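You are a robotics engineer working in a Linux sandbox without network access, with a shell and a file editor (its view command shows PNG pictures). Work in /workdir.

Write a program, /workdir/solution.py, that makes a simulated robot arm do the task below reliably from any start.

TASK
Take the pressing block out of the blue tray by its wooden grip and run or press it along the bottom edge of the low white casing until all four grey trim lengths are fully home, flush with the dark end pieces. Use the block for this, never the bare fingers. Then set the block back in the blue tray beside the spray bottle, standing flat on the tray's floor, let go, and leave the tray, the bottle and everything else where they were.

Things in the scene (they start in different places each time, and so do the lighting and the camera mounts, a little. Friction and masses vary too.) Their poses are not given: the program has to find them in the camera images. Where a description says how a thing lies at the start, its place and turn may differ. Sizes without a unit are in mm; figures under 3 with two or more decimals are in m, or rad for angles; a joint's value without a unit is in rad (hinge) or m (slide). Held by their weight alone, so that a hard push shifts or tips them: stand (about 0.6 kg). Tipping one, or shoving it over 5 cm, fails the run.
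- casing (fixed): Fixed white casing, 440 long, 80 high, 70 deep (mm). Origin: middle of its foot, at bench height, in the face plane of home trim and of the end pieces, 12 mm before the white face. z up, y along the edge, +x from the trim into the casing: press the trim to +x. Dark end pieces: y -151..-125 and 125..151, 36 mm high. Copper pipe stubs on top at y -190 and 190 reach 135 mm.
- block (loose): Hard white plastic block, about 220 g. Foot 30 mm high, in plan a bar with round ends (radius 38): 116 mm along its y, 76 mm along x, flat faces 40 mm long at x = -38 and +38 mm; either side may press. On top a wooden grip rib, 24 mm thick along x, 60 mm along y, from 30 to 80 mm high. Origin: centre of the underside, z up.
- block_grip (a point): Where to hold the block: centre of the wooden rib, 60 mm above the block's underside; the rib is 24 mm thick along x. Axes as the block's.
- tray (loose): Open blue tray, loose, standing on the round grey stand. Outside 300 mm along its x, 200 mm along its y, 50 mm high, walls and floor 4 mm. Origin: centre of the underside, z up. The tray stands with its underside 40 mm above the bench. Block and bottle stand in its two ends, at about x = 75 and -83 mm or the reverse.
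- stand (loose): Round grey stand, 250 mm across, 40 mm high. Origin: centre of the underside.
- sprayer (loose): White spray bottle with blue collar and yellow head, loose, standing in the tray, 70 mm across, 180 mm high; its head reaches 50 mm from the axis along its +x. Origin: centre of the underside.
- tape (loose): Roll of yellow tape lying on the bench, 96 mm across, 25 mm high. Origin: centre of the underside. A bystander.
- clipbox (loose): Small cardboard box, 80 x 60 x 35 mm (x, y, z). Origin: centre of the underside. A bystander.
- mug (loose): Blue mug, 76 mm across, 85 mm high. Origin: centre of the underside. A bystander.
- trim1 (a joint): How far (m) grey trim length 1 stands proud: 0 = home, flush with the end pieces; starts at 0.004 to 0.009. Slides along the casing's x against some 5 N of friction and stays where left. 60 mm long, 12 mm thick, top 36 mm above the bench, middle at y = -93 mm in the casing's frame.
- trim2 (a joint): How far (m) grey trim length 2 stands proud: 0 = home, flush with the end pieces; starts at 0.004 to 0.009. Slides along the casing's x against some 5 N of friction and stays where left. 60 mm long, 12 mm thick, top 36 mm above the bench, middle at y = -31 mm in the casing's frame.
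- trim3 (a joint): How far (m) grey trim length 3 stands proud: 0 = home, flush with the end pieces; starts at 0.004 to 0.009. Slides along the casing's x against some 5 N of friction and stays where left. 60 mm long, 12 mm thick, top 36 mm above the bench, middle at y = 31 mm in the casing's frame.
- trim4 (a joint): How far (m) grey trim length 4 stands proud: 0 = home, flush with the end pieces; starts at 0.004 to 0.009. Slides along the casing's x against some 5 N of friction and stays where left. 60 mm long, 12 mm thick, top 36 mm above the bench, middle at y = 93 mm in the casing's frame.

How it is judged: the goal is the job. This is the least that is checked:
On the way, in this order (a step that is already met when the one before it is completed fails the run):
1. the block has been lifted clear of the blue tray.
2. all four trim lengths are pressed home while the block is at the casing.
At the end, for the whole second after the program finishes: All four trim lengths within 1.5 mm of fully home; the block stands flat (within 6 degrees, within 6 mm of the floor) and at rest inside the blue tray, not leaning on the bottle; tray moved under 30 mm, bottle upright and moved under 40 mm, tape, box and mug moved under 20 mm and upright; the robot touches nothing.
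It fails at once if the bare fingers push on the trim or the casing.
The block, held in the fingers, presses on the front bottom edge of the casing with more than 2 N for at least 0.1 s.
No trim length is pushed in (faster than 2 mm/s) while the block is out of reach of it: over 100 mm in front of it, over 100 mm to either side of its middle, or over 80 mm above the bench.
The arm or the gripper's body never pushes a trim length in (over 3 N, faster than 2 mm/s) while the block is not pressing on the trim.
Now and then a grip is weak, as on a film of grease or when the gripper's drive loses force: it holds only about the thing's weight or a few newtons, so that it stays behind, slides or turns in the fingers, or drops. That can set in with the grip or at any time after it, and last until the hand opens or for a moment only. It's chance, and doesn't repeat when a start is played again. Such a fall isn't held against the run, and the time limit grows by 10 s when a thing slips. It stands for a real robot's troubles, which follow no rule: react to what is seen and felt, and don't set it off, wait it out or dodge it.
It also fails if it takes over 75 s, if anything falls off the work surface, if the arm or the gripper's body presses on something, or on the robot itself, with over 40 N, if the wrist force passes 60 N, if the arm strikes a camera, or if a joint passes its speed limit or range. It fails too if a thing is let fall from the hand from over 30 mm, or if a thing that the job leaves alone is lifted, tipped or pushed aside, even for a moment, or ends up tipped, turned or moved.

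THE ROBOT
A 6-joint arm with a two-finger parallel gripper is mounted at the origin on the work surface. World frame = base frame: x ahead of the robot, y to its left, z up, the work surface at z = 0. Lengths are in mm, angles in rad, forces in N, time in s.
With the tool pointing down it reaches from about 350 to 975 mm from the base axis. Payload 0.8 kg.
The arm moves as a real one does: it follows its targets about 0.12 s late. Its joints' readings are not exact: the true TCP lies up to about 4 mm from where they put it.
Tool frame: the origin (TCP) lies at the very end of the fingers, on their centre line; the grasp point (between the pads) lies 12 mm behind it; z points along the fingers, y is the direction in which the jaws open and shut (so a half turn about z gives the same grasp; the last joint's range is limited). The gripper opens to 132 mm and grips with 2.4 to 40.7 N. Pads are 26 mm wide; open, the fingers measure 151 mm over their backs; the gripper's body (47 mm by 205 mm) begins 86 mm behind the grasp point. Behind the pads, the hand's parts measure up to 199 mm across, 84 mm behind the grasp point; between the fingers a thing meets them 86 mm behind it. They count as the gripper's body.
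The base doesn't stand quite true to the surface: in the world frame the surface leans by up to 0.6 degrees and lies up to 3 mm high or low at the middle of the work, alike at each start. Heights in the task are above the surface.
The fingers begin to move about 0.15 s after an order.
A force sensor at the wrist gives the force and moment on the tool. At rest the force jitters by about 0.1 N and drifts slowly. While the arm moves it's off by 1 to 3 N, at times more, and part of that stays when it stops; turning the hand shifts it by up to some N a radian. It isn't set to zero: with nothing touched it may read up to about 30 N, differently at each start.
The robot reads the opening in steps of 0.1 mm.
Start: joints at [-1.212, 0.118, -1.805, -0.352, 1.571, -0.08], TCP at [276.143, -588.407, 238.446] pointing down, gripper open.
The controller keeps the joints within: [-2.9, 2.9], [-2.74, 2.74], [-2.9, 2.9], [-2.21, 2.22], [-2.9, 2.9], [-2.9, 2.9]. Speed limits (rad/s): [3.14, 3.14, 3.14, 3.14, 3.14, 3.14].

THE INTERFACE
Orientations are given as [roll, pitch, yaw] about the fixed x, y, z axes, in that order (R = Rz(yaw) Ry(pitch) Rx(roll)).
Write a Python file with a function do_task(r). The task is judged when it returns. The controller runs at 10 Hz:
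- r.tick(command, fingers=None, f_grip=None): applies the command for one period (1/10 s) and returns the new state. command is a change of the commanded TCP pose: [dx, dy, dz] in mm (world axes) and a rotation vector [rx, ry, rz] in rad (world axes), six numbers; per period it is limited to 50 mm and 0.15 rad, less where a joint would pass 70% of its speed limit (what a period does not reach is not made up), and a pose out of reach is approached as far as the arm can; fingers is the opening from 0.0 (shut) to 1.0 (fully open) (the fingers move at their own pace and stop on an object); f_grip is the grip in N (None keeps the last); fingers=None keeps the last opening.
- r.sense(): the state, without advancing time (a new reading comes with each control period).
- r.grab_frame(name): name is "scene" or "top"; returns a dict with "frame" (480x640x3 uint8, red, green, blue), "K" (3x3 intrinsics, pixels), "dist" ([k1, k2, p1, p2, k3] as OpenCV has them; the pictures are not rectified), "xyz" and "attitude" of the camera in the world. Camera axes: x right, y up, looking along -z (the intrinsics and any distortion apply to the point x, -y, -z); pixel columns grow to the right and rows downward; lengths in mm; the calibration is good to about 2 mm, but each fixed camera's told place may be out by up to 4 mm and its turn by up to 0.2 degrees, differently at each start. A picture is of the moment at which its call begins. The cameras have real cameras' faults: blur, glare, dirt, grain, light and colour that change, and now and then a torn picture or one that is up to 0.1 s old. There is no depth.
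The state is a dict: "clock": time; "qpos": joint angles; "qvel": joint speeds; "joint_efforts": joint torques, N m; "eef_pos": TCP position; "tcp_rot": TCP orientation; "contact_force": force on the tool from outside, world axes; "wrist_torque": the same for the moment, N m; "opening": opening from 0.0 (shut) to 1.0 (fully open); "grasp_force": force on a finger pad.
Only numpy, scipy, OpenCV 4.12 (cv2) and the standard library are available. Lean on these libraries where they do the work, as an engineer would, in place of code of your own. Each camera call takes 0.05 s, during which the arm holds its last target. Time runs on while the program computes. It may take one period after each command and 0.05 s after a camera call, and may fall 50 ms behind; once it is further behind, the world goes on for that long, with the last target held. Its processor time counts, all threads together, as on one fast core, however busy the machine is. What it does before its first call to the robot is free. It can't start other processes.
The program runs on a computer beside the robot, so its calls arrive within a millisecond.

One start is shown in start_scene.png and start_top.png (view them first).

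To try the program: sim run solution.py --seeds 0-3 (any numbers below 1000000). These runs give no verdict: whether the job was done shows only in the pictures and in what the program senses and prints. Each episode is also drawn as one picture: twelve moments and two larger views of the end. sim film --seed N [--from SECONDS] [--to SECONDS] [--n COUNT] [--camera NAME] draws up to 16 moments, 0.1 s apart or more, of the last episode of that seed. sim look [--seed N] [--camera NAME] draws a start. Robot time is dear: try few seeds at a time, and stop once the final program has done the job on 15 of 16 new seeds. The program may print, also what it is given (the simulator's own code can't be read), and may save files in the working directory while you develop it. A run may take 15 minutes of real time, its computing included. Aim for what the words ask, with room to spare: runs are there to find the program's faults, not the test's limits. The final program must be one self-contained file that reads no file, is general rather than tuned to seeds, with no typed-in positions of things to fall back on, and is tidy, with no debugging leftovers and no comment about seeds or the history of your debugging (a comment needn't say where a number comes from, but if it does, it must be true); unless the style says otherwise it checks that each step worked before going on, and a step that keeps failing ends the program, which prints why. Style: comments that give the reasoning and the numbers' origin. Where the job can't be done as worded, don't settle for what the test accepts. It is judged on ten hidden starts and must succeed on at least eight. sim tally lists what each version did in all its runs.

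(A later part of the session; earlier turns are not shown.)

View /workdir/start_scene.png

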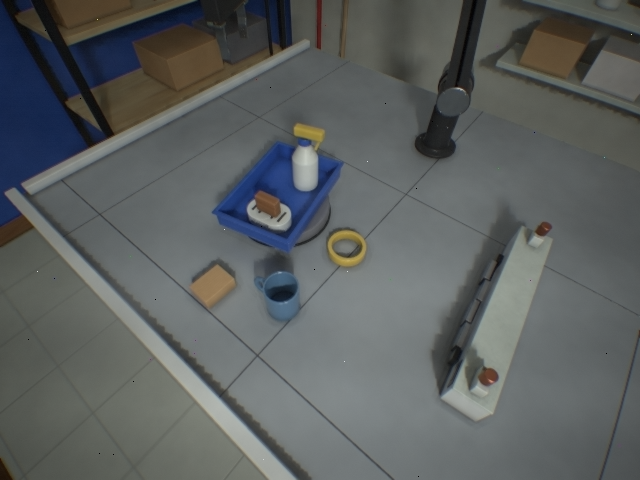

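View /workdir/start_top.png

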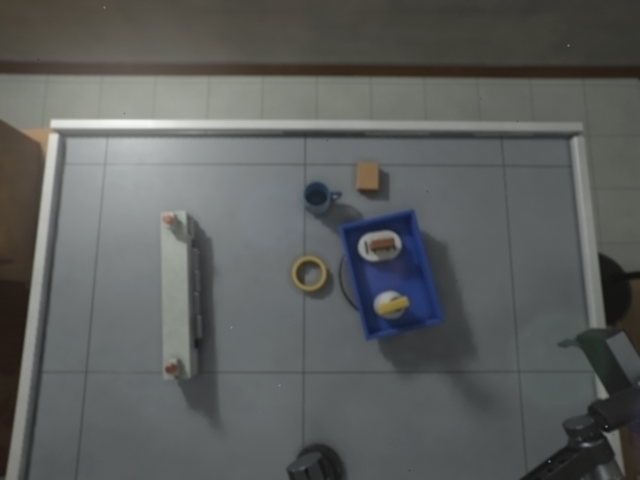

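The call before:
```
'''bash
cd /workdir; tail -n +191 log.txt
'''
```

```text
21.4 press [-43.3 -92.2  28.1] e[-5.3  0.8  2.3] r[-0.8  0.2 -0.2] F[-0.3 -0.1 -0.1] T[-0.5  0.7  0.4] o0.5 g0.0
21.5 press [-42.3 -92.2  28.1] e[-5.3  0.8  2.4] r[-0.8  0.2 -0.2] F[-0.1 -0.  -0. ] T[-2.4  0.8  1.3] o0.5 g0.0
21.6 press [-41.2 -92.2  28.1] e[-5.2  0.8  2.3] r[-0.8  0.2 -0.2] F[ 0.   0.3 -0.1] T[-0.2  2.2  1.7] o0.5 g0.0
21.7 press [-40.2 -92.2  28.1] e[-5.2  0.8  2.3] r[-0.8  0.2 -0.2] F[-0.2  0.1  0.3] T[ 0.2 -0.6  1.8] o0.5 g0.0
21.8 press [-39.2 -92.2  28.1] e[-5.2  0.8  2.4] r[-0.8  0.2 -0.2] F[-0.6 -0.4 -0.1] T[-1.6 -0.3  1.6] o0.5 g0.0
21.9 press [-38.3 -92.2  28.1] e[-5.3  0.8  2.4] r[-0.8  0.2 -0.2] F[-0.5 -0.1  0. ] T[ 1.  -0.5  2.8] o0.5 g0.0
22.0 press [-37.2 -92.2  28.1] e[-5.2  0.8  2.3] r[-0.8  0.2 -0.2] F[-0.4 -0.3  0.2] T[-1.  -0.5  2.1] o0.5 g0.0
22.1 press [-36.2 -92.2  28.1] e[-5.2  0.8  2.3] r[-0.8  0.2 -0.2] F[-0.4  0.   0.4] T[0.5 1.7 0.4] o0.5 g0.0
22.2 press [-35.2 -92.2  28.1] e[-5.2  0.8  2.4] r[-0.8  0.2 -0.2] F[-0.4 -0.  -0. ] T[-0.8  0.8  2.6] o0.5 g0.0
22.3 press [-34.2 -92.2  28.1] e[-5.2  0.8  2.4] r[-0.8  0.2 -0.2] F[-0.2 -0.2  0.2] T[ 0.4 -0.7  3.5] o0.5 g0.0
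22.4 press [-33.2 -92.2  28.1] e[-5.2  0.8  2.3] r[-0.8  0.2 -0.2] F[-0.3  0.1  0.1] T[-1.   0.6  2.3] o0.5 g0.0
22.5 press [-32.3 -92.3  28.1] e[-5.3  0.7  2.4] r[-0.8  0.2 -0.2] F[-0.5 -0.  -0.1] T[-1.1  0.9 -0.3] o0.5 g0.0
22.6 press [-31.3 -92.2  28.1] e[-5.3  0.8  2.4] r[-0.8  0.2 -0.2] F[-0.3 -0.   0.1] T[-1.4  0.3  0.4] o0.5 g0.0
22.7 press [-30.3 -92.2  28.1] e[-5.3  0.8  2.4] r[-0.8  0.2 -0.2] F[-0.2  0.1  0.1] T[-1.  -1.2  2.8] o0.5 g0.0
22.8 press [-29.3 -92.2  28.1] e[-5.3  0.8  2.3] r[-0.8  0.2 -0.2] F[-0.1  0.4 -0.2] T[-2.2  0.7  0.9] o0.5 g0.0
22.9 press [-28.2 -92.2  28.1] e[-5.2  0.8  2.4] r[-0.8  0.2 -0.2] F[-0.4  0.  -0.1] T[-1.3  0.   0.4] o0.5 g0.0
23.0 press [-27.3 -92.2  28.1] e[-5.3  0.8  2.4] r[-0.8  0.2 -0.2] F[-0.3  0.2  0. ] T[ 0.7 -0.   1.6] o0.5 g0.0
23.1 press [-26.3 -92.2  28.1] e[-5.3  0.8  2.4] r[-0.8  0.2 -0.2] F[-0.3  0.4  0.4] T[ 0.4 -0.6  1.7] o0.5 g0.0
23.2 press [-25.3 -92.2  28.1] e[-5.3  0.8  2.3] r[-0.8  0.2 -0.2] F[-0.1 -0.3  0.2] T[-0.6 -0.2  1.5] o0.5 g0.0
23.3 press [-24.2 -92.2  28.1] e[-5.2  0.8  2.4] r[-0.8  0.2 -0.2] F[ 0.  -0.1  0.2] T[-2.2  0.3  1.8] o0.5 g0.0
23.4 press [-23.2 -92.2  28.1] e[-5.2  0.8  2.3] r[-0.8  0.2 -0.2] F[-0.1 -0.1  0.1] T[0.9 0.7 0.2] o0.5 g0.0
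23.5 press [-22.2 -92.2  28.1] e[-5.2  0.8  2.4] r[-0.8  0.2 -0.2] F[-0.2 -0.1  0. ] T[-1.5  0.1  0.6] o0.5 g0.0
23.6 press [-21.7 -92.4  28.1] e[-5.7  0.6  2.3] r[-0.9  0.3 -0.2] F[-0.3  0.   0.2] T[-2.1 -0.2  2.5] o0.5 g0.0
23.7 press [-21.7 -92.6  28. ] e[-6.7  0.4  2.3] r[-0.9  0.5 -0.2] F[-0.1 -0.1  0.4] T[0.4 1.5 1.3] o0.5 g0.0
23.8 press [-21.7 -92.9  28. ] e[-7.7  0.2  2.3] r[-1.   0.7 -0.2] F[-0.8  0.5  0.7] T[ 9.2 11.4  3. ] o0.5 g0.3
23.9 press [-21.6 -93.   27.8] e[-8.6 -0.   2.1] r[-0.9  0.5 -0.4] F[-1.1  1.1  0.2] T[10.1 11.   0.8] o0.5 g0.3
24.0 hold [-21.8 -94.2  28.1] e[-8.8 -1.2  2.4] r[-0.8  0.1 -0.6] F[-0.4  0.1 -0.3] T[-1.6  0.3  1.1] o0.5 g0.0
24.1 hold [-21.8 -94.6  28.5] e[-8.8 -1.6  2.8] r[-1.   0.4 -0.6] F[-0.6 -0.8  0.8] T[-3.3  6.5  0.6] o0.5 g0.0
24.2 hold [-21.6 -94.4  28.5] e[-8.6 -1.4  2.7] r[-1.   0.6 -0.5] F[-1.1 -0.8  0.1] T[-11.1  18.3   1.4] o0.5 g0.4
24.3 hold [-21.6 -94.4  28.5] e[-8.6 -1.4  2.8] r[-1.1  0.7 -0.5] F[-1.6 -1.2 -0.2] T[-25.2  29.4   1. ] o0.5 g0.7
24.4 hold [-21.6 -94.4  28.5] e[-8.6 -1.4  2.8] r[-1.1  0.8 -0.5] F[-2.2 -1.6 -0.6] T[-33.5  41.1  -2. ] o0.5 g1.0
24.8 back [-21.5 -94.4  28.5] e[-7.2 -1.4  2.8] r[-1.2  0.9 -0.5] F[-3.7 -2.7 -0.7] T[-53.3  73.7  -1.8] o0.5 g1.8
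24.9 back [-21.5 -94.4  28.6] e[-3.7 -1.4  2.8] r[-1.2  0.9 -0.3] F[-3.6 -2.7 -0.9] T[-55.6  74.8  -2.6] o0.5 g1.8
25.0 back [-21.5 -94.4  28.5] e[ 0.6 -1.4  2.8] r[-1.1  0.7 -0.1] F[-3.1 -2.2 -0.8] T[-47.   66.4  -4.6] o0.5 g1.7
25.1 back [-21.6 -94.2  28.3] e[ 4.1 -1.2  2.6] r[-0.9  0.   0.1] F[-1.7 -2.3  0.5] T[-44.3  38.9  -3.1] o0.5 g1.0
25.2 back [-21.6 -90.6  26.5] e[5.4 2.4 0.8] r[-0.4 -0.7  0.2] F[-0.6 -1.   0.1] T[-6.1  9.7  1. ] o0.5 g0.2
25.3 back [-22.5 -88.1  25.2] e[ 4.5  4.9 -0.5] r[-0.1 -0.9  0.2] F[-0.5  0.7 -1.1] T[2.6 0.1 0.7] o0.5 g0.0
25.4 back [-25.9 -90.2  26.8] e[1.1 2.8 1.1] r[-0.5 -0.4  0.1] F[ 0.   0.1 -0.1] T[-2.  -0.5  1.1] o0.5 g0.0
25.5 side [-28.5 -90.7  27.5] e[-1.5 -0.7  1.7] r[-0.7 -0.2 -0. ] F[-0.1  0.2  0.2] T[-1.4  0.2 -0.3] o0.5 g0.0
25.6 side [-29.6 -87.8  27.9] e[-2.6 -6.5  2.2] r[-0.7 -0.1 -0.1] F[ 0.2 -0.4  0.6] T[-3.3 -1.7  1.3] o0.5 g0.0
25.7 side [-32.2 -80.7  28.2] e[ -5.2 -11.8   2.5] r[-0.8  0.  -0.3] F[-0.1  0.2  0.9] T[-3.4  0.2  0.7] o0.5 g0.0
25.8 side [-33.  -69.   28.2] e[ -6.  -13.9   2.4] r[-0.8  0.1 -0.4] F[-0.1  0.   0.1] T[-3.2  0.5  2.2] o0.5 g0.0
25.9 side [-32.4 -55.5  28.2] e[ -5.4 -12.9   2.5] r[-0.8 -0.  -0.3] F[-0.4  0.1 -0.7] T[-1.2  0.  -0.6] o0.5 g0.0
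26.0 side [-32.1 -43.4  28.3] e[-5.1 -9.3  2.5] r[-0.8  0.  -0.3] F[0.1 0.6 0.3] T[0.6 0.4 2.1] o0.5 g0.0
26.1 side [-31.4 -34.6  28.2] e[-4.4 -3.6  2.5] r[-0.8  0.1 -0.2] F[ 0.2  0.8 -0.3] T[2.9 2.8 1.7] o0.5 g0.0
26.2 side [-29.3 -30.3  28.3] e[-2.3  0.7  2.6] r[-0.8  0.  -0. ] F[-0.3  0.6 -0.2] T[ 1.3 -0.4  1.4] o0.5 g0.0
26.3 side [-27.1 -28.8  28.4] e[-0.1  2.2  2.7] r[-0.8 -0.   0.2] F[0.3 0.2 0.3] T[-1.3  0.8  2.2] o0.5 g0.0
26.4 side [-25.3 -27.9  28.3] e[1.7 3.1 2.6] r[-0.7 -0.2  0.3] F[ 0.2 -0.   0.1] T[ 1.5 -2.1  2.1] o0.5 g0.0
26.5 press [-26.1 -28.2  28.3] e[-0.1  2.8  2.6] r[-0.8 -0.   0.3] F[-0.3  0.1 -0.2] T[-3.3  0.9 -1.7] o0.5 g0.0
26.6 press [-27.  -28.6  28.3] e[-2.   2.4  2.6] r[-0.8  0.1  0.1] F[-0.4 -0.1 -0.1] T[-2.4  2.3 -1.3] o0.5 g0.0
26.7 press [-27.4 -28.7  28.3] e[-3.4  2.3  2.6] r[-0.8  0.1  0. ] F[-0.4  0.2 -0.2] T[-0.9  2.5 -1.2] o0.5 g0.0
26.8 press [-27.5 -28.8  28.3] e[-4.5  2.2  2.6] r[-0.8  0.1 -0.1] F[-0.5  0.  -0.1] T[-0.8  3.3 -0.4] o0.5 g0.0
26.9 press [-27.6 -28.9  28.4] e[-5.6  2.1  2.6] r[-0.9  0.1 -0.2] F[-0.4  0.3 -0.3] T[-1.7  0.1 -0.6] o0.5 g0.0
27.0 press [-27.6 -28.8  28.3] e[-6.6  2.2  2.6] r[-0.9  0.1 -0.3] F[-0.3  0.3 -0.1] T[-2.8  3.2 -2.2] o0.5 g0.0
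27.1 press [-27.6 -29.   28.1] e[-7.6  2.   2.4] r[-0.8  0.1 -0.4] F[-0.3  0.1 -0.5] T[-3.9  1.1 -1.7] o0.5 g0.0
27.2 press [-26.9 -29.9  28.1] e[-8.   1.2  2.4] r[-0.8  0.2 -0.4] F[-0.7 -0.1 -0.6] T[-1.1  1.6 -2.1] o0.5 g0.0
27.3 press [-25.8 -30.6  28.3] e[-7.8  0.4  2.5] r[-0.9  0.1 -0.4] F[-0.3  0.3 -0.1] T[-3.8  1.1 -1. ] o0.5 g0.0
27.4 press [-24.5 -30.8  28.1] e[-7.5  0.2  2.4] r[-0.8  0.2 -0.4] F[-0.4  0.7  0. ] T[-3.8  2.8 -1.4] o0.5 g0.0
27.5 press [-22.7 -30.7  28.1] e[-6.7  0.3  2.3] r[-0.8  0.2 -0.3] F[-0.5  0.2 -0.3] T[-3.3  2.  -1.6] o0.5 g0.0
27.6 press [-22.3 -30.9  28. ] e[-7.3  0.1  2.3] r[-0.9  0.5 -0.3] F[-0.5  0.4 -0.3] T[-0.1  5.2 -1. ] o0.5 g0.2
27.7 press [-22.3 -31.1  28. ] e[-8.3 -0.1  2.2] r[-1.   0.8 -0.2] F[-0.7  0.6  0.5] T[ 7.6 17.1 -0.3] o0.5 g0.4
27.8 press [-22.2 -31.3  27.7] e[-9.2 -0.3  2. ] r[-0.9  0.5 -0.4] F[-1.2  1.1  0.2] T[12.  13.4 -1.3] o0.5 g0.4
27.9 press [-22.2 -32.5  28.1] e[-10.2  -1.5   2.4] r[-1.   0.5 -0.6] F[ 0.5  0.7 -0.9] T[-6.2 17.6 -1.4] o0.5 g1.2
28.0 press [-22.2 -32.6  28.1] e[-11.2  -1.6   2.4] r[-1.1  0.9 -0.4] F[-2.9  0.8  1.3] T[17.7 48.1 -2.9] o0.5 g1.2
28.1 press [-22.2 -32.7  28.1] e[-12.2  -1.7   2.4] r[-1.2  1.2 -0.4] F[-4.6  1.8  2.7] T[33.3 83.1 -3.4] o0.5 g2.1
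28.2 press [-21.6 -32.7  28.1] e[-12.6  -1.7   2.4] r[-1.2  1.4 -0.4] F[-5.6  1.6  3.6] T[ 36.9 106.3  -3.7] o0.5 g2.7
28.3 press [-20.5 -32.6  28.1] e[-12.5  -1.6   2.4] r[-1.2  1.4 -0.3] F[-5.7  1.8  3.3] T[ 31.  104.5  -3.2] o0.5 g2.7
28.4 press [-19.4 -32.7  28.1] e[-12.4  -1.7   2.4] r[-1.3  1.4 -0.3] F[-5.5  1.5  3.1] T[ 27.3 106.3  -2.3] o0.5 g2.6
28.5 press [-18.4 -32.7  28.1] e[-12.4  -1.6   2.4] r[-1.3  1.4 -0.3] F[-5.3  1.4  3.1] T[ 29.8 104.8  -3. ] o0.5 g2.6
28.6 press [-17.4 -32.7  28.1] e[-12.4  -1.7   2.4] r[-1.3  1.4 -0.3] F[-5.5  1.2  2.9] T[ 29.4 104.7  -3.7] o0.5 g2.6
28.7 press [-16.4 -32.7  28.1] e[-12.4  -1.7   2.4] r[-1.3  1.4 -0.3] F[-5.6  1.1  3.2] T[ 28.8 105.6  -2.5] o0.5 g2.6
28.8 press [-15.3 -32.7  28.1] e[-12.4  -1.7   2.4] r[-1.3  1.4 -0.3] F[-5.4  1.3  3.3] T[ 29.8 104.9  -5.1] o0.5 g2.6
28.9 press [-14.3 -32.7  28.1] e[-12.3  -1.7   2.4] r[-1.3  1.4 -0.3] F[-5.4  1.6  2.9] T[ 29.6 103.4  -4.7] o0.5 g2.6
29.0 press [-13.9 -32.7  28.1] e[-12.9  -1.7   2.4] r[-1.3  1.5 -0.3] F[-6.3  2.5  4. ] T[ 45.4 118.8  -4.5] o0.5 g3.0
29.1 press [-13.9 -32.8  28.1] e[-13.9  -1.8   2.4] r[-1.3  1.7 -0.3] F[-7.1  3.4  5.4] T[ 65.1 136.8  -4.1] o0.5 g3.5
29.2 press [-13.8 -32.9  28. ] e[-14.8  -1.9   2.3] r[-1.3  1.8 -0.2] F[-8.   4.1  6.6] T[ 76.5 152.   -7.3] o0.5 g3.9
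29.3 press [-13.8 -33.   27.9] e[-15.8  -2.    2.2] r[-1.4  2.  -0.2] F[-8.4  4.6  6.7] T[ 86.5 163.8  -6.3] o0.5 g4.2
29.4 press [-13.8 -33.1  27.8] e[-16.8  -2.1   2.1] r[-1.4  2.1 -0.2] F[-8.9  5.1  7.2] T[ 93.8 176.   -7.6] o0.5 g4.5
29.5 press [-13.8 -33.2  27.7] e[-17.8  -2.2   2. ] r[-1.4  2.3 -0.1] F[-9.4  5.3  7.7] T[102.5 185.8  -9.4] o0.5 g4.7
29.6 press [-13.8 -33.4  27.6] e[-18.8  -2.4   1.8] r[-1.5  2.5 -0.1] F[-10.2   5.9   8.1] T[107.3 195.4 -12.7] o0.5 g5.0
29.7 press [-13.8 -33.5  27.5] e[-19.8  -2.5   1.7] r[-1.5  2.7 -0.1] F[-10.4   6.4   8.6] T[116.4 207.4  -8.8] o0.5 g5.3
29.8 press [-13.8 -33.7  27.4] e[-20.8  -2.7   1.6] r[-1.5  2.8 -0.1] F[-11.2   6.8   8.9] T[125.2 219.8 -10.9] o0.5 g5.6
29.9 press [-13.8 -33.8  27.2] e[-21.8  -2.8   1.5] r[-1.6  3.  -0.1] F[-11.9   7.5   9.2] T[133.6 229.2 -12. ] o0.5 g5.9
30.0 press [-13.8 -33.9  27.1] e[-22.8  -2.9   1.4] r[-1.6  3.2 -0.1] F[-12.4   7.8  10. ] T[143.  242.3 -11.8] o0.5 g6.2
30.1 press [-13.8 -34.   27. ] e[-23.8  -3.    1.3] r[-1.6  3.3 -0.1] F[-12.9   8.2  10.7] T[150.6 253.2 -13.2] o0.5 g6.5
30.2 press [-13.8 -34.1  26.9] e[-24.8  -3.1   1.2] r[-1.7  3.5 -0.1] F[-13.1   8.7  11.2] T[160.8 266.8 -14.1] o0.5 g6.8
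30.3 press [-13.8 -34.3  26.8] e[-25.8  -3.3   1.1] r[-1.7  3.7 -0.1] F[-14.    9.1  11.8] T[169.6 277.4 -14.3] o0.5 g7.2
30.4 press [-13.8 -34.4  26.7] e[-26.8  -3.4   1. ] r[-1.7  3.9 -0.1] F[-14.4   9.6  12.2] T[178.4 287.2 -15.8] o0.5 g7.5
30.5 press [-13.8 -34.5  26.6] e[-27.8  -3.5   0.9] r[-1.8  4.  -0.2] F[-14.7  10.1  12.5] T[187.8 300.3 -16.2] o0.5 g7.8
30.6 press [-13.8 -34.7  26.5] e[-28.8  -3.7   0.8] r[-1.8  4.2 -0.2] F[-15.5  10.8  13.2] T[196.7 312.9 -18.5] o0.5 g8.1
30.7 press [-13.8 -34.8  26.4] e[-29.8  -3.8   0.7] r[-1.8  4.4 -0.2] F[-16.   10.9  13.9] T[206.  322.9 -19.7] o0.5 g8.4
30.8 press [-13.8 -34.9  26.3] e[-30.8  -3.9   0.6] r[-1.9  4.6 -0.2] F[-16.6  11.6  14.3] T[214.8 336.  -20.2] o0.5 g8.7
30.9 press [-13.8 -35.   26.2] e[-31.8  -4.    0.5] r[-1.9  4.7 -0.2] F[-17.2  11.9  15. ] T[224.1 347.4 -22. ] o0.5 g9.0
31.0 press [-13.8 -35.2  26.1] e[-32.8  -4.2   0.4] r[-1.9  4.9 -0.2] F[-17.8  12.4  15.3] T[231.5 358.9 -22.5] o0.5 g9.4
31.1 press [-13.8 -35.3  26. ] e[-33.8  -4.3   0.3] r[-2.   5.1 -0.2] F[-18.4  12.8  15.9] T[243.2 372.2 -24.3] o0.5 g9.7
31.2 press [-13.9 -35.5  25.9] e[-34.9  -4.4   0.2] r[-2.   5.3 -0.2] F[-18.9  13.2  16.4] T[252.4 383.9 -25.3] o0.5 g10.0
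31.3 press [-13.9 -35.6  25.8] e[-35.9  -4.6   0.1] r[-2.1  5.4 -0.2] F[-19.6  13.6  17.1] T[261.5 397.1 -28.8] o0.5 g10.3
31.4 press [-13.9 -35.7  25.8] e[-36.9  -4.7   0. ] r[-2.1  5.6 -0.2] F[-20.   14.1  17.8] T[268.8 408.9 -29.4] o0.5 g10.7
31.5 hold [-13.9 -35.8  25.7] e[-36.9  -4.8  -0. ] r[-2.1  5.8 -0.2] F[-20.4  14.7  18.2] T[278.  418.5 -31.6] o0.5 g10.9
31.6 hold [-13.9 -35.8  25.7] e[-36.9  -4.8  -0. ] r[-2.1  5.8 -0.3] F[-20.2  14.8  18. ] T[280.2 419.7 -30.8] o0.5 g11.0
31.7 hold [-13.9 -35.8  25.7] e[-36.9  -4.8  -0. ] r[-2.1  5.8 -0.3] F[-20.2  14.8  18.2] T[279.9 419.9 -31.3] o0.5 g11.0
31.8 hold [-13.9 -35.8  25.7] e[-36.9  -4.8  -0.1] r[-2.1  5.8 -0.3] F[-20.4  14.7  18.1] T[280.3 418.6 -31.3] o0.5 g11.0
31.9 hold [-13.9 -35.8  25.7] e[-36.9  -4.8  -0. ] r[-2.1  5.8 -0.3] F[-20.2  14.6  18. ] T[277.8 420.2 -30.3] o0.5 g11.0
32.3 back [-13.9 -35.8  25.7] e[-35.5  -4.8  -0.1] r[-2.1  5.8 -0.3] F[-20.2  14.7  18.2] T[279.  419.1 -32. ] o0.5 g11.0
32.4 back [-13.9 -35.8  25.7] e[-32.   -4.8  -0.1] r[-2.1  5.8 -0.2] F[-20.2  14.9  18. ] T[278.3 418.1 -30.7] o0.5 g10.9
32.5 back [-13.9 -35.9  25.6] e[-27.7  -4.9  -0.1] r[-2.   5.6 -0. ] F[-19.9  15.3  18.5] T[287.  413.3 -32.8] o0.5 g10.8
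32.6 back [-13.9 -35.8  25.6] e[-24.2  -4.8  -0.1] r[-1.8  5.2  0.1] F[-18.3  14.2  15.4] T[264.2 368.8 -28.3] o0.5 g9.6
32.7 back [-13.9 -35.8  25.6] e[-22.9  -4.8  -0.1] r[-1.7  4.7  0.1] F[-16.   11.9  12.6] T[216.9 320.5 -20.2] o0.5 g8.3
32.8 back [-13.9 -35.8  25.6] e[-22.9  -4.8  -0.1] r[-1.6  4.5  0.1] F[-15.2  11.1  12. ] T[200.3 305.9 -21.5] o0.5 g7.9
32.9 back [-13.9 -35.8  25.6] e[-22.9  -4.8  -0.2] r[-1.6  4.4  0.1] F[-15.1  11.2  11.8] T[201.1 305.3 -22.8] o0.5 g7.9
33.0 side [-13.9 -35.7  25.6] e[-22.9  -7.8  -0.1] r[-1.7  4.4  0.1] F[-14.2   8.6   9.2] T[152.6 284.7 -17.7] o0.5 g7.3
33.1 side [-14.  -35.2  25.8] e[-23.  -15.8   0.1] r[-1.9  4.2 -0.7] F[-9.9 -3.5 -3.4] T[-74.1 184.4  -2.5] o0.5 g4.6
33.2 side [-13.9 -31.8  27.8] e[-22.9 -24.9   2.1] r[-2.4  3.8 -1. ] F[-8.4 -7.  -3.5] T[-134.5  155.3    0.6] o0.5 g3.7
33.3 side [-13.7 -23.5  30.4] e[-22.7 -30.4   4.7] r[-2.9  3.7 -1.1] F[-6.9 -7.3 -1.7] T[-148.2  155.5   -0.3] o0.5 g3.7
33.4 side [-13.1 -12.2  32.2] e[-22.1 -31.6   6.5] r[-3.1  3.7 -1.1] F[-7.8 -7.8 -0.1] T[-155.3  155.7   -0.2] o0.5 g3.7
33.5 side [-6.6  0.9 33.6] e[-15.6 -27.    7.9] r[-2.9  2.4 -1.2] F[-7.1 -5.3  2.7] T[-114.8  113.7  -18. ] o0.5 g3.6
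33.6 side [-6.5  9.3 33.8] e[-15.5 -21.7   8. ] r[-2.9  2.4 -1.1] F[-6.6 -6.   1.7] T[-113.8  114.3   -7.6] o0.5 g3.6
33.7 side [-6.4 13.  33.9] e[-15.4 -18.    8.2] r[-2.9  2.4 -1. ] F[-7.3 -6.8  1.4] T[-115.   113.5   -5.7] o0.5 g3.6
33.8 side [-6.4 13.8 34. ] e[-15.4 -17.2   8.2] r[-2.9  2.4 -1.1] F[-7.  -6.7  1.7] T[-114.9  111.    -6.3] o0.5 g3.5
33.9 side [-6.4 13.8 34. ] e[-15.4 -17.2   8.2] r[-2.9  2.3 -1.1] F[-7.  -7.2  1.4] T[-116.5  109.5   -6.6] o0.5 g3.4
34.0 up [-6.3 14.5 34.1] e[-15.3 -16.5   4.6] r[-2.8  2.3 -1.1] F[-6.7 -6.6  0.5] T[-107.   108.5   -6.3] o0.5 g3.3
34.1 up [-5.8 18.4 35.2] e[-14.8 -12.6  -5. ] r[-2.2  2.1 -1. ] F[-6.1 -5.1 -0.5] T[-81.  100.5  -3.8] o0.5 g2.7
34.2 up [-3.8 25.1 40.8] e[-12.8  -5.9 -16.2] r[-1.1  1.7 -0.8] F[-5.6 -3.6 -2.8] T[-40.   86.2  -1.6] o0.5 g2.0
34.3 up [-2.3 31.7 52.2] e[-11.3   0.7 -26. ] r[-0.3  1.4 -0.6] F[-3.7 -1.1 -2. ] T[-26.9  63.1  -2.6] o0.5 g1.6
34.4 up [-1.8 35.7 69.3] e[-10.8   4.7 -32.4] r[ 0.2  1.3 -0.5] F[-2.9  0.3 -3.2] T[-4.6 66.  -1. ] o0.5 g1.5
34.5 up [11.5 37.1 96. ] e[  2.5   6.1 -29.2] r[ 0.6 -1.2 -0.2] F[3.1 0.5 0.3] T[ -0.7 -18.7  -1.3] o0.5 g0.0
34.6 up [ 17.8  38.4 121.9] e[  8.8   7.4 -24.5] r[ 0.3 -1.5  0.5] F[ 2.5  1.1 -0. ] T[  7.3 -19.7  -0.8] o0.5 g0.0
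34.7 up [ 12.6  36.7 141.8] e[  3.6   5.7 -21.5] r[-0.  -0.5  0.3] F[-0.2  1.2 -1.3] T[-1.7  3.5 -0.8] o0.5 g0.0
34.8 up [ 12.1  35.3 159.5] e[  3.1   4.3 -14.5] r[ 0.  -0.9  0. ] F[-0.2 -0.1  0.2] T[-3.4  1.5 -0.2] o0.5 g0.0
34.9 up [  9.7  34.1 170.6] e[ 0.7  3.1 -7.1] r[-0.2 -0.5 -0.1] F[0.  0.5 0.3] T[-3.1  1.5 -2.4] o0.5 g0.0
35.0 ret [  8.6  34.3 175.8] e[ 2.4  3.7 -1.9] r[-0.3 -0.4  0.4] F[-0.1  0.5 -0.6] T[-1.7  2.9 -0.4] o0.5 g0.0
35.1 ret [  6.4  34.7 177.6] e[ 8.4  5.3 -0.2] r[-0.4 -0.2  1.6] F[ 0.   0.4 -1.1] T[-2.2  2.  -1.8] o0.5 g0.0
35.2 ret [  4.5  33.1 182.4] e[20.1  5.8  4.7] r[-0.6 -0.8  3.1] F[ 1.   0.4 -0.1] T[  5.2 -10.7   0.3] o0.5 g0.0
35.3 ret [-15.9  25.4 185.5] e[18.1  0.9  7.7] r[-1.5  0.4  3.7] F[-1.  -0.3  0.4] T[-10.3  10.7   1.2] o0.5 g0.0
35.4 ret [-33.8  24.6 183. ] e[23.2  3.5  5.2] r[-0.9 -0.2  4.4] F[ 2.2  0.8 -0.5] T[-4.3 -3.5 -0.1] o0.5 g0.0
35.5 ret [-55.1  20.9 183.7] e[28.7  3.8  6. ] r[-0.9 -0.3  5.2] F[1.8 1.1 0.4] T[-6.4 -8.9  0.3] o0.5 g0.0
35.6 ret [-84.1  15.9 183.7] e[29.8  3.3  6. ] r[-1.   0.3  5.9] F[ 0.9  0.1 -0.4] T[-11.7   3.5   1.9] o0.5 g0.0
35.7 ret [-112.5   11.5  183.7] e[34.1  3.9  6. ] r[-1.  -0.   6.4] F[-0.2 -1.2 -1.5] T[-12.9   0.    2.5] o0.5 g0.0
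35.8 ret [-145.5    6.1  183.9] e[35.4  3.6  6.1] r[-1.   0.2  6.8] F[-2.  -0.9  1.7] T[-16.4   7.    2.9] o0.5 g0.0
35.9 ret [-179.7    0.7  183.9] e[36.4  3.6  6.1] r[-0.9  0.3  7. ] F[-1.   0.  -0.5] T[-17.5   8.2   3.9] o0.5 g0.0
36.0 ret [-215.    -4.2  184. ] e[36.4  3.9  6.2] r[-0.9  0.4  7. ] F[-1.3 -0.6  0.8] T[-22.   11.6   4.7] o0.5 g0.0
36.1 ret [-250.    -6.9  182.2] e[35.7  6.3  4.5] r[-0.7  0.5  6.9] F[ 0.   0.3 -1.5] T[-25.3  13.4   4.8] o0.5 g0.0
36.2 ret [-284.1   -8.8  178.6] e[34.3  9.3  0.9] r[-0.1  0.5  6.6] F[-0.9 -0.5 -0.5] T[-25.7  16.2   7.3] o0.5 g0.0
36.3 ret [-317.2  -14.3  179.5] e[31.3  8.4  1.8] r[-0.1  0.5  6.1] F[-2.   0.2  1. ] T[-29.3  18.9   5.8] o0.5 g0.0
36.4 ret [-348.9  -18.6  179.6] e[26.4  8.2  1.8] r[-0.1  0.6  5.2] F[-4.   0.  -2.2] T[-31.5  21.3   7.1] o0.5 g0.0
36.5 ret [-379.5  -21.6  179.5] e[18.8  8.6  1.8] r[0.  0.7 4.1] F[-2.6 -0.9  1.5] T[-32.6  26.6   6.9] o0.5 g0.0
36.6 ret [-402.   -25.1  179.7] e[14.7  7.9  1.9] r[0.1 0.6 3.3] F[-3.  -0.4 -0.3] T[-33.9  26.8   8.3] o0.5 g0.0
36.7 ret [-421.3  -27.4  179.6] e[9.  7.6 1.9] r[0.2 0.8 2.3] F[-2.8  0.8  0.5] T[-30.9  30.5   8.5] o0.5 g0.0
36.8 ret [-435.7  -30.2  180. ] e[2.8 6.  2.3] r[0.2 1.  1.4] F[-2.6 -1.  -0.6] T[-32.5  30.8   8.8] o0.5 g0.0
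36.9 ret [-443.5  -32.8  180.3] e[-2.2  3.9  2.5] r[0.2 1.  0.4] F[-3.5  0.5 -0.3] T[-32.9  31.8   9.7] o0.5 g0.0
37.0 ret [-445.5  -34.3  180. ] e[-4.3  2.3  2.3] r[ 0.1  0.9 -0.1] F[-3.1  0.1  0.1] T[-31.5  32.8   9.2] o0.5 g0.0
37.1 ret [-445.3  -35.2  179.9] e[-4.   1.4  2.1] r[ 0.1  0.7 -0.2] F[-3.  -0.3 -0.1] T[-31.9  31.2   8.6] o0.5 g0.0
37.2 ret [-444.3  -36.   179.9] e[-3.   0.6  2.1] r[-0.1  0.5 -0.2] F[-3.   0.3 -0.6] T[-32.6  31.7   9. ] o0.5 g0.0
37.3 ret [-444.4  -36.1  180. ] e[-3.2  0.5  2.2] r[-0.   0.5 -0.2] F[-2.8  0.  -0.1] T[-32.2  31.7   8.4] o0.5 g0.0
37.4 ret [-444.9  -36.2  179.9] e[-3.6  0.4  4.2] r[-0.1  0.6 -0.2] F[-3.   0.7 -0.1] T[-30.8  30.1   8.6] o0.5 g0.0
37.5 ret [-445.9  -37.3  179.3] e[-4.6 -0.7  9.3] r[-0.2  0.8 -0.2] F[-3.1  0.8  0.3] T[-31.9  32.8   9. ] o0.5 g0.0
37.6 ret [-447.3  -40.1  177.4] e[-6.  -3.5 16.5] r[-0.5  1.  -0.2] F[-3.   0.   1.2] T[-33.2  32.6   9.3] o0.5 g0.0
37.7 ret [-447.4  -40.2  168.8] e[-6.1 -3.6 19.4] r[-0.5  1.  -0.2] F[-3.   0.1 -0.4] T[-32.3  30.7  11.7] o0.5 g0.0
37.8 ret [-446.5  -37.7  154.2] e[-5.2 -1.1 17.5] r[-0.1  0.9 -0.2] F[-3.1 -0.8  0.2] T[-30.5  30.3  10.4] o0.5 g0.0
37.9 ret [-446.3  -37.4  141.3] e[-5.1 -0.8 17.2] r[-0.1  0.9 -0.2] F[-3.4  0.8  0.9] T[-31.5  29.    9.9] o0.5 g0.0
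38.0 ret [-446.3  -37.2  128.7] e[-5.  -0.6 16.1] r[-0.1  0.9 -0.2] F[-3.8  0.4  0.8] T[-32.6  30.5   8.3] o0.5 g0.0
38.1 ret [-447.4  -39.2  120.6] e[-6.1 -2.6 17. ] r[-0.5  1.1 -0.3] F[-2.5  0.7  1.2] T[-25.   28.8   8.6] o0.5 g0.0
38.2 ret [-450.3  -45.9  120.4] e[-9.  -9.3 22.6] r[-1.5  1.8  0.1] F[-1.6  6.2 19.1] T[ 86.4 -22.    8.5] o0.5 g9.1
38.3 ret [-452.2  -50.5  120.6] e[-10.9 -13.9  24.8] r[-2.3  2.7  0.3] F[-0.4  7.1 21.5] T[ 98.3 -19.4   6.6] o0.5 g10.3
38.4 ret [-452.6  -51.9  120.7] e[-11.3 -15.3  24.9] r[-2.5  3.1  0.8] F[-1.4  6.3 20.6] T[92.1 -3.3  3.7] o0.5 g10.4
38.5 ret [-452.6  -51.9  120.7] e[-11.3 -15.3  24.9] r[-2.6  3.   0.7] F[-0.9  7.  20.9] T[100.5 -14.6   5.4] o0.5 g10.5
38.6 ret [-452.6  -51.9  120.7] e[-11.3 -15.3  24.9] r[-2.6  3.   0.7] F[-0.8  6.9 21. ] T[ 99.6 -15.    5.6] o0.5 g10.5
38.7 ret [-452.6  -51.9  120.7] e[-11.3 -15.3  24.9] r[-2.6  3.   0.7] F[-0.7  7.  21. ] T[ 99.9 -14.7   4.5] o0.5 g10.5
38.8 touch [-452.6  -52.   120.7] e[-11.3 -15.3  25.9] r[-2.7  3.   0.7] F[-0.1 -0.1 -0.3] T[ 3.9 -0.9  0.4] o0.5 g10.5
38.9 touch [-452.6  -52.   120.7] e[-11.3 -15.3  26.9] r[-2.7  3.1  0.7] F[-0.1  0.1 -0.1] T[ 3.8 -0.7  2.5] o0.5 g10.5
39.0 touch [-452.6  -52.   120.7] e[-11.3 -15.3  28. ] r[-2.8  3.1  0.7] F[ 0.1  0.3 -0.1] T[10.8 -4.4  0.8] o0.5 g10.5
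39.1 touch [-452.6  -52.   120.7] e[-11.3 -15.3  28.9] r[-2.9  3.1  0.7] F[ 0.2  0.3 -0.1] T[10.5 -1.5  1.4] o0.5 g10.5
39.2 touch [-452.9  -52.8  120.7] e[-11.6 -16.2  30. ] r[-3.   3.2  0.7] F[-0.1 -0.1  0. ] T[1.7 0.1 0.7] o0.5 g10.5
39.3 touch [-453.1  -53.6  120.7] e[-11.8 -17.   31. ] r[-3.2  3.3  0.8] F[-0.2  0.3  1.2] T[ 5.7 -0.8  0.9] o0.5 g11.2
39.4 touch [-453.4  -54.3  120.7] e[-12.1 -17.7  32. ] r[-3.3  3.3  0.8] F[0.6 0.2 2.2] T[ 9.1 -3.7  1.6] o0.5 g11.6
39.5 touch [-453.7  -55.1  120.8] e[-12.4 -18.5  33. ] r[-3.4  3.4  0.8] F[0.7 0.6 2.8] T[11.7 -4.1  1. ] o0.5 g12.0
39.6 touch [-453.9  -55.7  120.8] e[-12.6 -19.1  34. ] r[-3.5  3.4  0.8] F[0.4 0.9 3.9] T[15.8 -7.5  0.6] o0.5 g12.6
39.7 touch [-454.2  -56.6  120.8] e[-12.9 -20.   35.1] r[-3.6  3.5  0.8] F[0.3 1.1 4.2] T[14.6 -4.6  0.7] o0.5 g12.5
39.8 open [-454.5  -57.4  120.8] e[-13.2 -20.8  35.1] r[-3.7  3.5  0.8] F[0.5 0.8 3.7] T[10.7 -5.5  0. ] o0.5 g12.4
39.9 open [-454.3  -59.5  121.1] e[-13.  -22.9  35.4] r[-4.1  3.4  0.1] F[-2.5 -7.  -3.3] T[-168.1   62.2    6.8] o4.9 g8.3
40.0 open [-452.7  -66.3  121.8] e[-11.4 -29.7  36.1] r[-5.1  2.6  0.1] F[ -4.  -13.3  -0.7] T[-264.3   76.7    3.4] o22.6 g9.8
40.1 open [-449.4  -65.8  122.6] e[ -8.1 -29.2  36.9] r[-5.   2.6  1.1] F[ -3.2 -12.7  -1.8] T[-223.    64.2    8.4] o42.9 g9.4
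40.2 open [-448.3  -67.   123.5] e[ -7.  -30.4  37.7] r[-5.3  2.3  0.8] F[ -2.2 -13.3  -0.9] T[-222.    44.6    9.1] o61.3 g10.0
40.3 open [-448.1  -66.7  123.6] e[ -6.8 -30.   37.9] r[-5.2  2.2  1. ] F[ -2.  -12.9  -1.7] T[-216.6   39.5    8.8] o65.4 g9.7
40.4 open [-448.   -66.9  123.7] e[ -6.7 -30.3  37.9] r[-5.3  2.2  1.1] F[ -1.8 -13.4  -1.6] T[-225.1   41.3   10.5] o65.8 g9.6
40.5 open [-448.   -66.9  123.7] e[ -6.7 -30.3  38. ] r[-5.3  2.2  1.1] F[ -2.1 -13.4  -1.8] T[-226.9   42.2    8.2] o66.0 g9.7
40.6 open [-448.   -66.9  123.7] e[ -6.7 -30.3  38. ] r[-5.3  2.2  1.1] F[ -2.2 -13.4  -1.8] T[-227.8   41.5    7.7] o66.0 g9.7
40.7 up [-448.   -66.9  123.7] e[ -6.7 -30.3  34.2] r[-5.3  2.2  1.1] F[ -2.  -13.6  -1.5] T[-229.5   44.8    8.8] o66.0 g9.7
40.8 up [-448.1  -64.8  123.3] e[ -6.8 -28.2  23. ] r[-4.7  2.2  1.1] F[ -2.1 -12.9  -1.8] T[-210.1   48.2   12.4] o66.0 g9.5
40.9 up [-447.5  -55.8  122.2] e[ -6.2 -19.2   5.1] r[-3.   2.1  1.1] F[ -2.8 -12.2  -8.9] T[-184.8   68.2   10.5] o66.0 g6.3
41.0 up [-442.6  -40.3  120.6] e[ -1.3  -3.7 -17.7] r[-0.1  1.2  0.8] F[ -2.9  -5.9 -21. ] T[-134.2   43.9    3.6] o66.0 g0.0
41.1 up [-438.   -29.8  126.3] e[  3.3   6.8 -35.5] r[1.5 0.3 0.4] F[ -0.5  -5.9 -23.4] T[-121.7   37.7    4.6] o66.0 g0.0
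41.2 up [-439.1  -33.8  152.4] e[  2.2   2.8 -32.8] r[0.9 0.4 0.4] F[ -4.   -7.4 -18.6] T[-136.1   45.7    3.4] o66.0 g0.0
41.3 up [-439.3  -34.1  175.4] e[  2.    2.5 -31. ] r[0.9 0.5 0.5] F[ -1.4  -7.4 -20.9] T[-132.1   44.9    2.9] o66.0 g0.0
41.4 up [-439.4  -34.4  196.1] e[  1.9   2.2 -27.1] r[0.8 0.5 0.4] F[ -3.   -7.  -21.4] T[-133.1   44.3    3.8] o66.0 g0.0
41.5 up [-439.7  -35.1  213.6] e[  1.6   1.6 -20.5] r[0.7 0.5 0.5] F[ -4.   -7.6 -20.6] T[-132.1   45.8    5.4] o66.0 g0.0
41.6 up [-439.7  -35.   224.9] e[  1.6   1.6 -12.9] r[0.7 0.5 0.4] F[ -3.   -7.9 -21.6] T[-132.8   43.7    5.2] o66.0 g0.0
41.7 up [-440.   -35.7  232.1] e[ 1.3  0.9 -5.7] r[0.6 0.6 0.4] F[ -1.8  -6.4 -21. ] T[-132.4   43.6    4.8] o66.0 g0.0
41.8 up [-441.   -35.9  235.4] e[ 0.3  0.7 -2.3] r[0.4 0.7 0.3] F[ -2.7  -6.6 -21.6] T[-131.8   44.     4.3] o66.0 g0.0
41.9 up [-442.5  -35.7  236.9] e[-1.2  1.  -0.9] r[0.3 0.7 0.1] F[ -2.   -6.7 -21.1] T[-132.1   45.9    2.5] o66.0 g0.0
42.0 up [-443.8  -35.8  238.3] e[-2.5  0.9  0.6] r[ 0.2  0.8 -0. ] F[ -2.3  -6.7 -21.4] T[-132.6   43.9    2.7] o66.0 g0.0
```

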